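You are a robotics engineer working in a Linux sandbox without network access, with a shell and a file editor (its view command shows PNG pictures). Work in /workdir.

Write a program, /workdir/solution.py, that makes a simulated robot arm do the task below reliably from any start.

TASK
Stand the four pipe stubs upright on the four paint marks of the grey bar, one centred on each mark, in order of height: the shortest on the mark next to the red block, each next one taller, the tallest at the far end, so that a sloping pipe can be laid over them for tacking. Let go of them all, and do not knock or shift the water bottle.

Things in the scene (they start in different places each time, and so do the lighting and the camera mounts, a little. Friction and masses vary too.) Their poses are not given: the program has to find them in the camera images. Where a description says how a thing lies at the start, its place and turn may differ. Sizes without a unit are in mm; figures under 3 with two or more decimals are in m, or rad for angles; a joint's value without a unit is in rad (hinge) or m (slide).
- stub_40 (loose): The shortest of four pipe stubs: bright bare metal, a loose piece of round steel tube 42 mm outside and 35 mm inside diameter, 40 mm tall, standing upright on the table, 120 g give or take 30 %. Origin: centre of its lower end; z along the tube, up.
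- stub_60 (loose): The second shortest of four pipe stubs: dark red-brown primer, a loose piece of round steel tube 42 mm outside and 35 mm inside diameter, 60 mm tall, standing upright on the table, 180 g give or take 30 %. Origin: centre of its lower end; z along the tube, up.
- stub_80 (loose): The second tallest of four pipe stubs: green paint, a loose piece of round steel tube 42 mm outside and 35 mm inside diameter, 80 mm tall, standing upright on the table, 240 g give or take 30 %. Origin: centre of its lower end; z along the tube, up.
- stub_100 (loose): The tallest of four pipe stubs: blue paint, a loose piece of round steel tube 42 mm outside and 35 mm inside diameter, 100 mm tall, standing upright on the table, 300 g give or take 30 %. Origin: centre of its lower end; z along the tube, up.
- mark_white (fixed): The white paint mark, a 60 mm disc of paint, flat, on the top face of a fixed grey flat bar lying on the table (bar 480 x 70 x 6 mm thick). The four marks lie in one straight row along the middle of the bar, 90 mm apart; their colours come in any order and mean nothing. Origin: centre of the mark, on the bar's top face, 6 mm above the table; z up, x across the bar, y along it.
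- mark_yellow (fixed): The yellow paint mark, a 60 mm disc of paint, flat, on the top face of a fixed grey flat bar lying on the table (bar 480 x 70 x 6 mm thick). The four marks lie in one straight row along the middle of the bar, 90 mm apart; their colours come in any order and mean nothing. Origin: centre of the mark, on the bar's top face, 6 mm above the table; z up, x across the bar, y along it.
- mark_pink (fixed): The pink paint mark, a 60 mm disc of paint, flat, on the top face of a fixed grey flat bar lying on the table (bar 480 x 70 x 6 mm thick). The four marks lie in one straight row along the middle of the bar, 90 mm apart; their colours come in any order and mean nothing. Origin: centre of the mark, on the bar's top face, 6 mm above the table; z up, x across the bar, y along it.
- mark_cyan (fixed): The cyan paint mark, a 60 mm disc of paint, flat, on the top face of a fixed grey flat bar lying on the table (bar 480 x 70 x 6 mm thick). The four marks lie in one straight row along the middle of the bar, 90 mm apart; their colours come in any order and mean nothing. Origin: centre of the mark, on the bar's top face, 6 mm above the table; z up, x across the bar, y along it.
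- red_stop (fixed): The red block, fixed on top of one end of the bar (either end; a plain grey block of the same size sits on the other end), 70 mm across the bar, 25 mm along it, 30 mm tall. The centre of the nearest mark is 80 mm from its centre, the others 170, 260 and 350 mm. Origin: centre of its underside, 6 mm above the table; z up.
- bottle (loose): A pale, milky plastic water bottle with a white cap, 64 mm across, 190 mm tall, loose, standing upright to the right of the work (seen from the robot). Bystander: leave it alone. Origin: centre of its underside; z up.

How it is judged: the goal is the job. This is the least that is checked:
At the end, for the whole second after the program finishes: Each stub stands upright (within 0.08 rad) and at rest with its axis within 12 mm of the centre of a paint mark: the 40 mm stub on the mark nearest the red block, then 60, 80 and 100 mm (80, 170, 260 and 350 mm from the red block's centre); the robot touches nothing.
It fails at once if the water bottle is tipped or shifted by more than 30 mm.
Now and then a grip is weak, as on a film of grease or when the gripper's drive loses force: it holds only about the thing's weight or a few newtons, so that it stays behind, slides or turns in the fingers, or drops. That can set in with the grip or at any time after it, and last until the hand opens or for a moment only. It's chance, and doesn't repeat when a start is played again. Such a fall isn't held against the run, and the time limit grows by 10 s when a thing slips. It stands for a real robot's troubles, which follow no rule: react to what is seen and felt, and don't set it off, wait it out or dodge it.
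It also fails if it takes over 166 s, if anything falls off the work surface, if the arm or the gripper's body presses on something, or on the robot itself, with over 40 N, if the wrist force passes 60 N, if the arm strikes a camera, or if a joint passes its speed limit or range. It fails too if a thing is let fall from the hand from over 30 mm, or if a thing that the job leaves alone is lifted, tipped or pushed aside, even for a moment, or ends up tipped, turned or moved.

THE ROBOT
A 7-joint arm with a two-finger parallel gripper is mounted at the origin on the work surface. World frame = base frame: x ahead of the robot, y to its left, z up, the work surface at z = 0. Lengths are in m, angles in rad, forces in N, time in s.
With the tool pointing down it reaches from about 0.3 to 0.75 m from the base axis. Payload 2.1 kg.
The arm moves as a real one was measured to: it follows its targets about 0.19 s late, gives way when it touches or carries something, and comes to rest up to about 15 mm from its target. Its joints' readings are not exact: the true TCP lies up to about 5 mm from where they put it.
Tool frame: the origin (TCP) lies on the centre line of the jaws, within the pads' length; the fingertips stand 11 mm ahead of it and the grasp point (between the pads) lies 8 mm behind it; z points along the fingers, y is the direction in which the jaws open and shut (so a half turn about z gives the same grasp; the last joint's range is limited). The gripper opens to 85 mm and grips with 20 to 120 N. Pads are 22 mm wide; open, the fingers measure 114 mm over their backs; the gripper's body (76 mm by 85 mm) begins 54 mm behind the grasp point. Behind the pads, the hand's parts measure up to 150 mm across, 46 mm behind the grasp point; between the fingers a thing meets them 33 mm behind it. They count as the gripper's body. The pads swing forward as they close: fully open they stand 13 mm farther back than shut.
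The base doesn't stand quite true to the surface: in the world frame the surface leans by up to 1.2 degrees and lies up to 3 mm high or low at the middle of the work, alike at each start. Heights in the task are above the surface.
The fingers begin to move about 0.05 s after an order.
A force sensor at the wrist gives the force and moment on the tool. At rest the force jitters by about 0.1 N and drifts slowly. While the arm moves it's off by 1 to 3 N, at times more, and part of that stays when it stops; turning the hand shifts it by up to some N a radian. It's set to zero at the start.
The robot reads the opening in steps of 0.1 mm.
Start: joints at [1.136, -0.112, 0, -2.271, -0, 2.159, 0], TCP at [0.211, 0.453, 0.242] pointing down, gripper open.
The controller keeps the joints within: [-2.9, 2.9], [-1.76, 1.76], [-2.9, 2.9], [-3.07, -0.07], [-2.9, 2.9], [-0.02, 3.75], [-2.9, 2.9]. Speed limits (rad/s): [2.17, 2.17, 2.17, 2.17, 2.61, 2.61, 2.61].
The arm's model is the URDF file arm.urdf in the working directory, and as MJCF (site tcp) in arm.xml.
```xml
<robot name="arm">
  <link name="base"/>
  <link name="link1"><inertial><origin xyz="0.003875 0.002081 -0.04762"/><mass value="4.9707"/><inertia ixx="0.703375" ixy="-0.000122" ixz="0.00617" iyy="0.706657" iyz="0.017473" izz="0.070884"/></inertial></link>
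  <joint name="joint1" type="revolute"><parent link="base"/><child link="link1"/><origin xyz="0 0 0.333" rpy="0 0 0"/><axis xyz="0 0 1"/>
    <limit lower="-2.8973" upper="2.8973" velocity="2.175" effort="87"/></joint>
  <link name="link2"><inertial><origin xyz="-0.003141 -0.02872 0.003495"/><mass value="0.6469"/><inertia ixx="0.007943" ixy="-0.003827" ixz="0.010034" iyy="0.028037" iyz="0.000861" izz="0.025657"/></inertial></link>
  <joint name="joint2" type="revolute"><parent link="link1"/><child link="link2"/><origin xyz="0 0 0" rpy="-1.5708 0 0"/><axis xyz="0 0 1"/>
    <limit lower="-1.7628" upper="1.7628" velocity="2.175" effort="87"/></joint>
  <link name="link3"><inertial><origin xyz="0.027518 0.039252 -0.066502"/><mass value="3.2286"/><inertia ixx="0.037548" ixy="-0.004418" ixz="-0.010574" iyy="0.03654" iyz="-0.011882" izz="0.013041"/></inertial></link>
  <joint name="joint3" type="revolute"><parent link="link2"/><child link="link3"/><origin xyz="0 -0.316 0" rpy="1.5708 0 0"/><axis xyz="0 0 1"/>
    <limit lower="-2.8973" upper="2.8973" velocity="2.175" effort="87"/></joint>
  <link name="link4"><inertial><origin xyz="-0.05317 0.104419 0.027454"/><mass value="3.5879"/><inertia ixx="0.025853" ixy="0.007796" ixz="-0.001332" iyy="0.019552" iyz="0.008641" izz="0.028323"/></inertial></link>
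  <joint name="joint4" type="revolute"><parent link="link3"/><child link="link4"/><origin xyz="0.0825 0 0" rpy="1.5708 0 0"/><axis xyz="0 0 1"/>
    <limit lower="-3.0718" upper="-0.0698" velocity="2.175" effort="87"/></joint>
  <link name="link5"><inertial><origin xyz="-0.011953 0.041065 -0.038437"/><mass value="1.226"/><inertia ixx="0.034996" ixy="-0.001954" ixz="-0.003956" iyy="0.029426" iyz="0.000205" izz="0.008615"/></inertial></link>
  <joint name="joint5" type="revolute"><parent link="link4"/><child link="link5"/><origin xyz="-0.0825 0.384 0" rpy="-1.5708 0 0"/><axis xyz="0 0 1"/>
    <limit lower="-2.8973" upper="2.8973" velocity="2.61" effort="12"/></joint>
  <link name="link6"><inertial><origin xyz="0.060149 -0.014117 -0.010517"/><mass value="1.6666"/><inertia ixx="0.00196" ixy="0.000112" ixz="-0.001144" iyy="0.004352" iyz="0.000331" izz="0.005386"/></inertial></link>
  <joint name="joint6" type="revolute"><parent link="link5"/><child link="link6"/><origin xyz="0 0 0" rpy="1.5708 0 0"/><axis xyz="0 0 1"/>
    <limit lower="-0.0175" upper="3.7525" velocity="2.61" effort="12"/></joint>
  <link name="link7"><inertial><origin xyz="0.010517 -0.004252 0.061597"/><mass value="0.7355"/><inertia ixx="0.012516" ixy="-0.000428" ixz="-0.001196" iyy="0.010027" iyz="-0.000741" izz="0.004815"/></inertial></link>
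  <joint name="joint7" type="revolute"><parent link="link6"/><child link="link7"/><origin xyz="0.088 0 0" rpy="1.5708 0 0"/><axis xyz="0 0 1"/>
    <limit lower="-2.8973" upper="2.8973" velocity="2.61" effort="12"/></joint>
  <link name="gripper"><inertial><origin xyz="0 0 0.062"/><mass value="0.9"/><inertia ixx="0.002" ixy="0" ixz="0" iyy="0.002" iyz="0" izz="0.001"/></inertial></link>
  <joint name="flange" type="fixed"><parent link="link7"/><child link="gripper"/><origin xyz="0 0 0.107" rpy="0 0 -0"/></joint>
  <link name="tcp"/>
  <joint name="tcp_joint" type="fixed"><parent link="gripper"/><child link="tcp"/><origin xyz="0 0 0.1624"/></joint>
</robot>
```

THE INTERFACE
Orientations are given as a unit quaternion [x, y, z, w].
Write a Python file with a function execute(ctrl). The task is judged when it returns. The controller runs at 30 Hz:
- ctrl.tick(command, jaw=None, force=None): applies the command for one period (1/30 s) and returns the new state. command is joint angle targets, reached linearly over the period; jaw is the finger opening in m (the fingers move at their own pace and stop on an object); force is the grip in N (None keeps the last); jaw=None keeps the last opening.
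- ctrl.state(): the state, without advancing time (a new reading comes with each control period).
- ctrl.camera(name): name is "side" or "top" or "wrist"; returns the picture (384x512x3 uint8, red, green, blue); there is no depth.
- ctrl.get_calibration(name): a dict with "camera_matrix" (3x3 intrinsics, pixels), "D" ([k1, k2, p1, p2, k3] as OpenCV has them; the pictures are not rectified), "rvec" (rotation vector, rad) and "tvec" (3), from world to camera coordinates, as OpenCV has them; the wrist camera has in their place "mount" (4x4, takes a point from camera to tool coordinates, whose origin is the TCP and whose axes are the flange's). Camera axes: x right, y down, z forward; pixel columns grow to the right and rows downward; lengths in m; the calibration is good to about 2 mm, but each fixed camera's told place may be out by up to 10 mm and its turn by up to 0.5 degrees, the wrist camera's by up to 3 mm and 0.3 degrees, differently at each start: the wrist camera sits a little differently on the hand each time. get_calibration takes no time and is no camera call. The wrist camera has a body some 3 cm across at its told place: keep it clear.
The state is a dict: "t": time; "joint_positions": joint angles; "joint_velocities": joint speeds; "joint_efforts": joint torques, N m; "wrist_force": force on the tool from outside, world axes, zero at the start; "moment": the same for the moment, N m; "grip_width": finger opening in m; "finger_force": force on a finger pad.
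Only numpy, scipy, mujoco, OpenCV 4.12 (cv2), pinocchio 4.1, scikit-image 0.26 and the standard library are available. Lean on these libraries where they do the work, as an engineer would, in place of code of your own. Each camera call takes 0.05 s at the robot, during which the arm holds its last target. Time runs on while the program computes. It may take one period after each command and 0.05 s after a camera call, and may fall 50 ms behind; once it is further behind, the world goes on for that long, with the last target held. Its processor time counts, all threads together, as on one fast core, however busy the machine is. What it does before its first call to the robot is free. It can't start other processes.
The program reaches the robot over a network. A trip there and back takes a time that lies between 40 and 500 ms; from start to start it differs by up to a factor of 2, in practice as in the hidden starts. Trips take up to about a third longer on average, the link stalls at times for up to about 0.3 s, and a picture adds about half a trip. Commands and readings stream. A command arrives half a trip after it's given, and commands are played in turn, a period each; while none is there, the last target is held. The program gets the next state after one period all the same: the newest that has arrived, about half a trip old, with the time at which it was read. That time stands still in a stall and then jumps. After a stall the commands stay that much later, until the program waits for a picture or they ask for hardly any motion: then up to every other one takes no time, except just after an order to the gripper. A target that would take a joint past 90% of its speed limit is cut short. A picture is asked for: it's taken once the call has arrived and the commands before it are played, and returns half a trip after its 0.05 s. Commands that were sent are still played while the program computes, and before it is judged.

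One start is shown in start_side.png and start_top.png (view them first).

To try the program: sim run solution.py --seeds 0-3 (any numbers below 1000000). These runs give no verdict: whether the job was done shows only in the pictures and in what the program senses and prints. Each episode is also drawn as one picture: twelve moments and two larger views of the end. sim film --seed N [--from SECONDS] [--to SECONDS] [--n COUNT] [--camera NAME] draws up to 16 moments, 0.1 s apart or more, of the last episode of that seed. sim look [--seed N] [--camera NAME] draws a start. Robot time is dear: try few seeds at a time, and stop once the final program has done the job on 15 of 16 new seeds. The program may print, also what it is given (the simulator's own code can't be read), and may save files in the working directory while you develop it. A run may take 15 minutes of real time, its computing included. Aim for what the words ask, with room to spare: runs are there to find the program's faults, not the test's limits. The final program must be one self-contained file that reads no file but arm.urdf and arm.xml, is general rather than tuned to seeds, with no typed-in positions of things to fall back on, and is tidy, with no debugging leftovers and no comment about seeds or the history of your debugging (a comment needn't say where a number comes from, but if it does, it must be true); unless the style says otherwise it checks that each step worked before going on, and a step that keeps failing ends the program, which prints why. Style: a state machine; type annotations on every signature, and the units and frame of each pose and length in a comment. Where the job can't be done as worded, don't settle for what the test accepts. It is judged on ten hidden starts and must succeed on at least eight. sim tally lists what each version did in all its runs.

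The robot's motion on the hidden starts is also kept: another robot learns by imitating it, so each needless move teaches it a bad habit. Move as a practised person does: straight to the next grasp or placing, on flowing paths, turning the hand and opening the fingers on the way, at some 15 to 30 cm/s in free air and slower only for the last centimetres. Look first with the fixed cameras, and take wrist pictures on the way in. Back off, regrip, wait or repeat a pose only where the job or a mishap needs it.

View /workdir/start_side.png

View /workdir/start_top.png

```bash
cd /workdir; ls -la; cat arm.xml; sim --help; nproc; python3 --version
```

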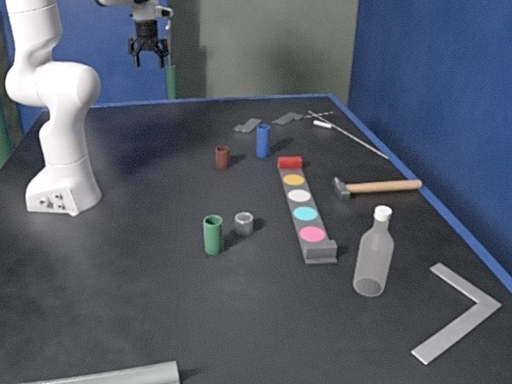

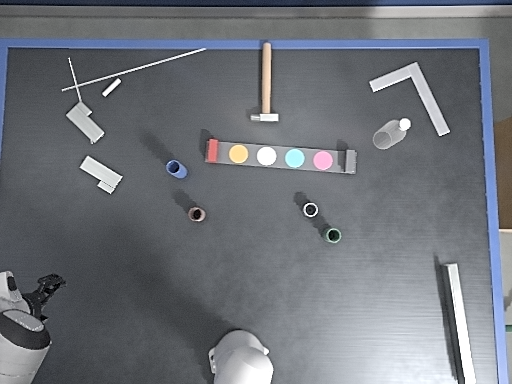

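```text
total 580
drwxr-xr-x  3 agent agent   4096 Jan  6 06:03 .
drwxr-xr-x 23 root  root    4096 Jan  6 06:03 ..
-rw-r--r--  1 agent agent   3563 Jan  1  1970 arm.urdf
-rw-r--r--  1 agent agent   2535 Jan  1  1970 arm.xml
drwxr-xr-x  2 agent agent   4096 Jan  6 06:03 pics
-rw-r--r--  1 agent agent 297212 Jan  1  1970 start_side.png
-rw-r--r--  1 agent agent 271560 Jan  1  1970 start_top.png
<mujoco model="arm">
  <compiler angle="radian" eulerseq="XYZ"/>
  <worldbody>
    <body name="link1" pos="0 0 0.333" euler="0 0 0">
      <joint name="joint1" axis="0 0 1" range="-2.8973 2.8973" armature="0.187"/>
      <inertial pos="0.003875 0.002081 -0.04762" mass="4.9707" fullinertia="0.703375 0.706657 0.070884 -0.000122 0.00617 0.017473"/>
      <body name="link2" pos="0 0 0" euler="-1.5708 0 0">
        <joint name="joint2" axis="0 0 1" range="-1.7628 1.7628" armature="0.0886"/>
        <inertial pos="-0.003141 -0.02872 0.003495" mass="0.6469" fullinertia="0.007943 0.028037 0.025657 -0.003827 0.010034 0.000861"/>
        <body name="link3" pos="0 -0.316 0" euler="1.5708 0 0">
          <joint name="joint3" axis="0 0 1" range="-2.8973 2.8973" armature="0.0942"/>
          <inertial pos="0.027518 0.039252 -0.066502" mass="3.2286" fullinertia="0.037548 0.03654 0.013041 -0.004418 -0.010574 -0.011882"/>
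          <body name="link4" pos="0.0825 0 0" euler="1.5708 0 0">
            <joint name="joint4" axis="0 0 1" range="-3.0718 -0.0698" armature="0.119"/>
            <inertial pos="-0.05317 0.104419 0.027454" mass="3.5879" fullinertia="0.025853 0.019552 0.028323 0.007796 -0.001332 0.008641"/>
            <body name="link5" pos="-0.0825 0.384 0" euler="-1.5708 0 0">
              <joint name="joint5" axis="0 0 1" range="-2.8973 2.8973" armature="0.0706"/>
              <inertial pos="-0.011953 0.041065 -0.038437" mass="1.226" fullinertia="0.034996 0.029426 0.008615 -0.001954 -0.003956 0.000205"/>
              <body name="link6" pos="0 0 0" euler="1.5708 0 0">
                <joint name="joint6" axis="0 0 1" range="-0.0175 3.7525" armature="0.0382"/>
                <inertial pos="0.060149 -0.014117 -0.010517" mass="1.6666" fullinertia="0.00196 0.004352 0.005386 0.000112 -0.001144 0.000331"/>
                <body name="link7" pos="0.088 0 0" euler="1.5708 0 0">
                  <joint name="joint7" axis="0 0 1" range="-2.8973 2.8973" armature="0.0348"/>
                  <inertial pos="0.010517 -0.004252 0.061597" mass="0.7355" fullinertia="0.012516 0.010027 0.004815 -0.000428 -0.001196 -0.000741"/>
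                  <body name="gripper" pos="0 0 0.107" euler="0 0 -0">
                    <inertial pos="0 0 0.062" mass="0.9" diaginertia="0.002 0.002 0.001"/>
                    <site name="tcp" pos="0 0 0.1624"/>
                  </body>
                </body>
              </body>
            </body>
          </body>
        </body>
      </body>
    </body>
  </worldbody>
</mujoco>usage: sim [-h] {run,look,film,tally} ...

positional arguments:
  {run,look,film,tally}

options:
  -h, --help            show this help message and exit
4
Python 3.13.15
```

```bash
cd /workdir; sim run -h; sim look -h; sim film -h; for s in 1 2 3; do sim look --seed $s; done; sim look --seed 1 --camera wrist; ls pics
```

```text
usage: sim run [-h] [--seeds SEEDS] [--film] program

positional arguments:
  program

options:
  -h, --help     show this help message and exit
  --seeds SEEDS
  --film
usage: sim look [-h] [--seed SEED] [--camera CAMERA]

options:
  -h, --help       show this help message and exit
  --seed SEED
  --camera CAMERA
usage: sim film [-h] [--seed SEED] [--from START] [--to STOP] [--n N]
                [--camera CAMERA]

options:
  -h, --help       show this help message and exit
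  --seed SEED
  --from START
  --to STOP
  --n N
  --camera CAMERA
picture: /workdir/pics/look_1.png
picture: /workdir/pics/look_2.png
picture: /workdir/pics/look_3.png
picture: /workdir/pics/look_4.png
look_1.png
look_2.png
look_3.png
look_4.png
```

View /workdir/pics/look_1.png

View /workdir/pics/look_2.png

View /workdir/pics/look_4.png

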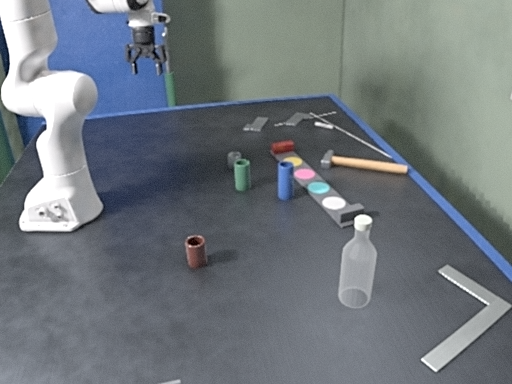

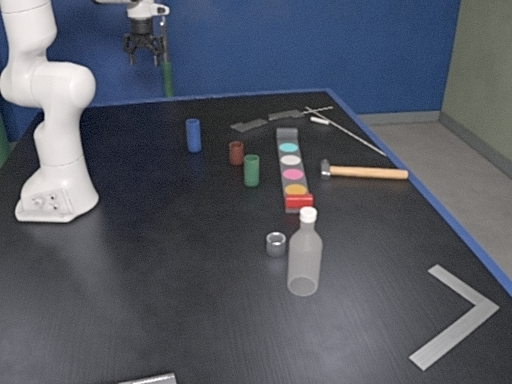

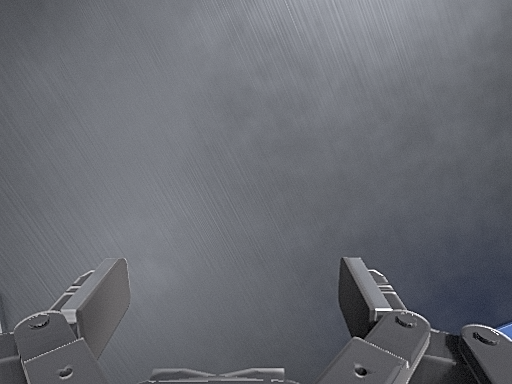

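```bash
cd /workdir; mkdir -p data; cat > cap.py <<'E'
import pickle, hashlib, numpy as np
def execute(ctrl):
    d={'s0':ctrl.state()}
    for c in ('top','side','wrist'):
        d[c]=ctrl.camera(c); d['cal_'+c]=ctrl.get_calibration(c); print(c, ctrl.state()['t'])
    h=hashlib.md5(d['top'].tobytes()).hexdigest()[:6]
    pickle.dump(d,open(f'/workdir/data/c_{h}.pkl','wb'))
    print(h)
    np.set_printoptions(precision=4,suppress=True)
    print(d['s0']); print(d['cal_top'],d['cal_side'],d['cal_wrist'])
E
time sim run cap.py --seeds 0-1; ls data pics
```

```text
seed 0: ran (2.27 s)
  peaks (forces smoothed over 0.04 s; joint_speed as a share of its limit): {'wrist_N': 0.05, 'joint_speed': 0.0}
  printed:
    top 0.225
    side 0.55
    wrist 0.8833
    badc95
    {'t': 0.0, 'joint_positions': array([ 1.136 , -0.1107,  0.    , -2.2737, -0.    ,  2.1591,  0.    ]), 'joint_velocities': array([-0.0025, -0.0012, -0.0024, -0.0004,  0.001 ,  0.004 ,  0.0005]), 'joint_efforts': array([  0.2446, -26.5708,   0.1621,  22.9055,   0.5812,   2.5673,
             0.0397]), 'wrist_force': array([0., 0., 0.]), 'moment': array([-0.0024, -0.0015, -0.0035]), 'finger_force': 0.0, 'grip_width': 0.08539999999999999}
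    {'camera_matrix': array([[378.2743,   0.    , 256.0067],
           [  0.    , 378.2743, 188.524 ],
           [  0.    ,   0.    ,   1.    ]]), 'D': array([0.0229, 0.    , 0.    , 0.    , 0.    ]), 'rvec': array([ 2.1484, -2.17  ,  0.1376]), 'tvec': array([-0.0604,  0.5193,  1.134 ])} {'camera_matrix': array([[435.5488,   0.    , 264.2501],
           [  0.    , 435.5488, 187.8646],
           [  0.    ,   0.    ,   1.    ]]), 'D': array([-0.1661,  0.    ,  0.    ,  0.    ,  0.    ]), 'rvec': array([ 2.0748, -0.1719,  0.1215]), 'tvec': array([-0.5205,  0.0377,  1.1542])} {'camera_matrix': array([[355.4038,   0.    , 255.7572],
           [  0.    , 355.4038, 193.3059],
           [  0.    ,   0.    ,   1.    ]]), 'D': array([0.0151, 0.    , 0.    , 0.    , 0.    ]), 'mount': array([[-0.0013,  0.9573,  0.289 , -0.0727],
           [-1.    , -0.001 , -0.0011, -0.0067],
           [-0.0008, -0.289 ,  0.9573, -0.1322],
           [ 0.    ,  0.    ,  0.    ,  1.    ]])}
seed 1: ran (2.14 s)
  peaks (forces smoothed over 0.04 s; joint_speed as a share of its limit): {'wrist_N': 0.05, 'joint_speed': 0.0}
  printed:
    top 0.1917
    side 0.4917
    wrist 0.7667
    d6e1ce
    {'t': 0.0, 'joint_positions': array([ 1.136 , -0.1107,  0.    , -2.2737,  0.    ,  2.1591, -0.    ]), 'joint_velocities': array([-0.0022, -0.0003,  0.0022,  0.0017,  0.0013,  0.0022,  0.0012]), 'joint_efforts': array([  0.2451, -26.5666,   0.1642,  22.9105,   0.5849,   2.5689,
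             0.0396]), 'wrist_force': array([0., 0., 0.]), 'moment': array([ 0.0035, -0.008 ,  0.0024]), 'finger_force': 0.0, 'grip_width': 0.08539999999999999}
    {'camera_matrix': array([[378.2743,   0.    , 256.0067],
           [  0.    , 378.2743, 188.524 ],
           [  0.    ,   0.    ,   1.    ]]), 'D': array([0.0229, 0.    , 0.    , 0.    , 0.    ]), 'rvec': array([ 2.1292, -2.1726,  0.1398]), 'tvec': array([-0.036 ,  0.5102,  1.1499])} {'camera_matrix': array([[435.5488,   0.    , 264.2501],
           [  0.    , 435.5488, 187.8646],
           [  0.    ,   0.    ,   1.    ]]), 'D': array([-0.1661,  0.    ,  0.    ,  0.    ,  0.    ]), 'rvec': array([ 2.0861, -0.2114,  0.0999]), 'tvec': array([-0.5173,  0.058 ,  1.1498])} {'camera_matrix': array([[355.4038,   0.    , 255.7572],
           [  0.    , 355.4038, 193.3059],
           [  0.    ,   0.    ,   1.    ]]), 'D': array([0.0151, 0.    , 0.    , 0.    , 0.    ]), 'mount': array([[-0.0013,  0.9573,  0.289 , -0.0727],
           [-1.    , -0.001 , -0.0011, -0.0067],
           [-0.0008, -0.289 ,  0.9573, -0.1322],
           [ 0.    ,  0.    ,  0.    ,  1.    ]])}
2 run
data:
c_badc95.pkl
c_d6e1ce.pkl

pics:
look_1.png
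look_2.png
look_3.png
look_4.png

real	0m15.929s
user	0m0.095s
sys	0m0.021s
```

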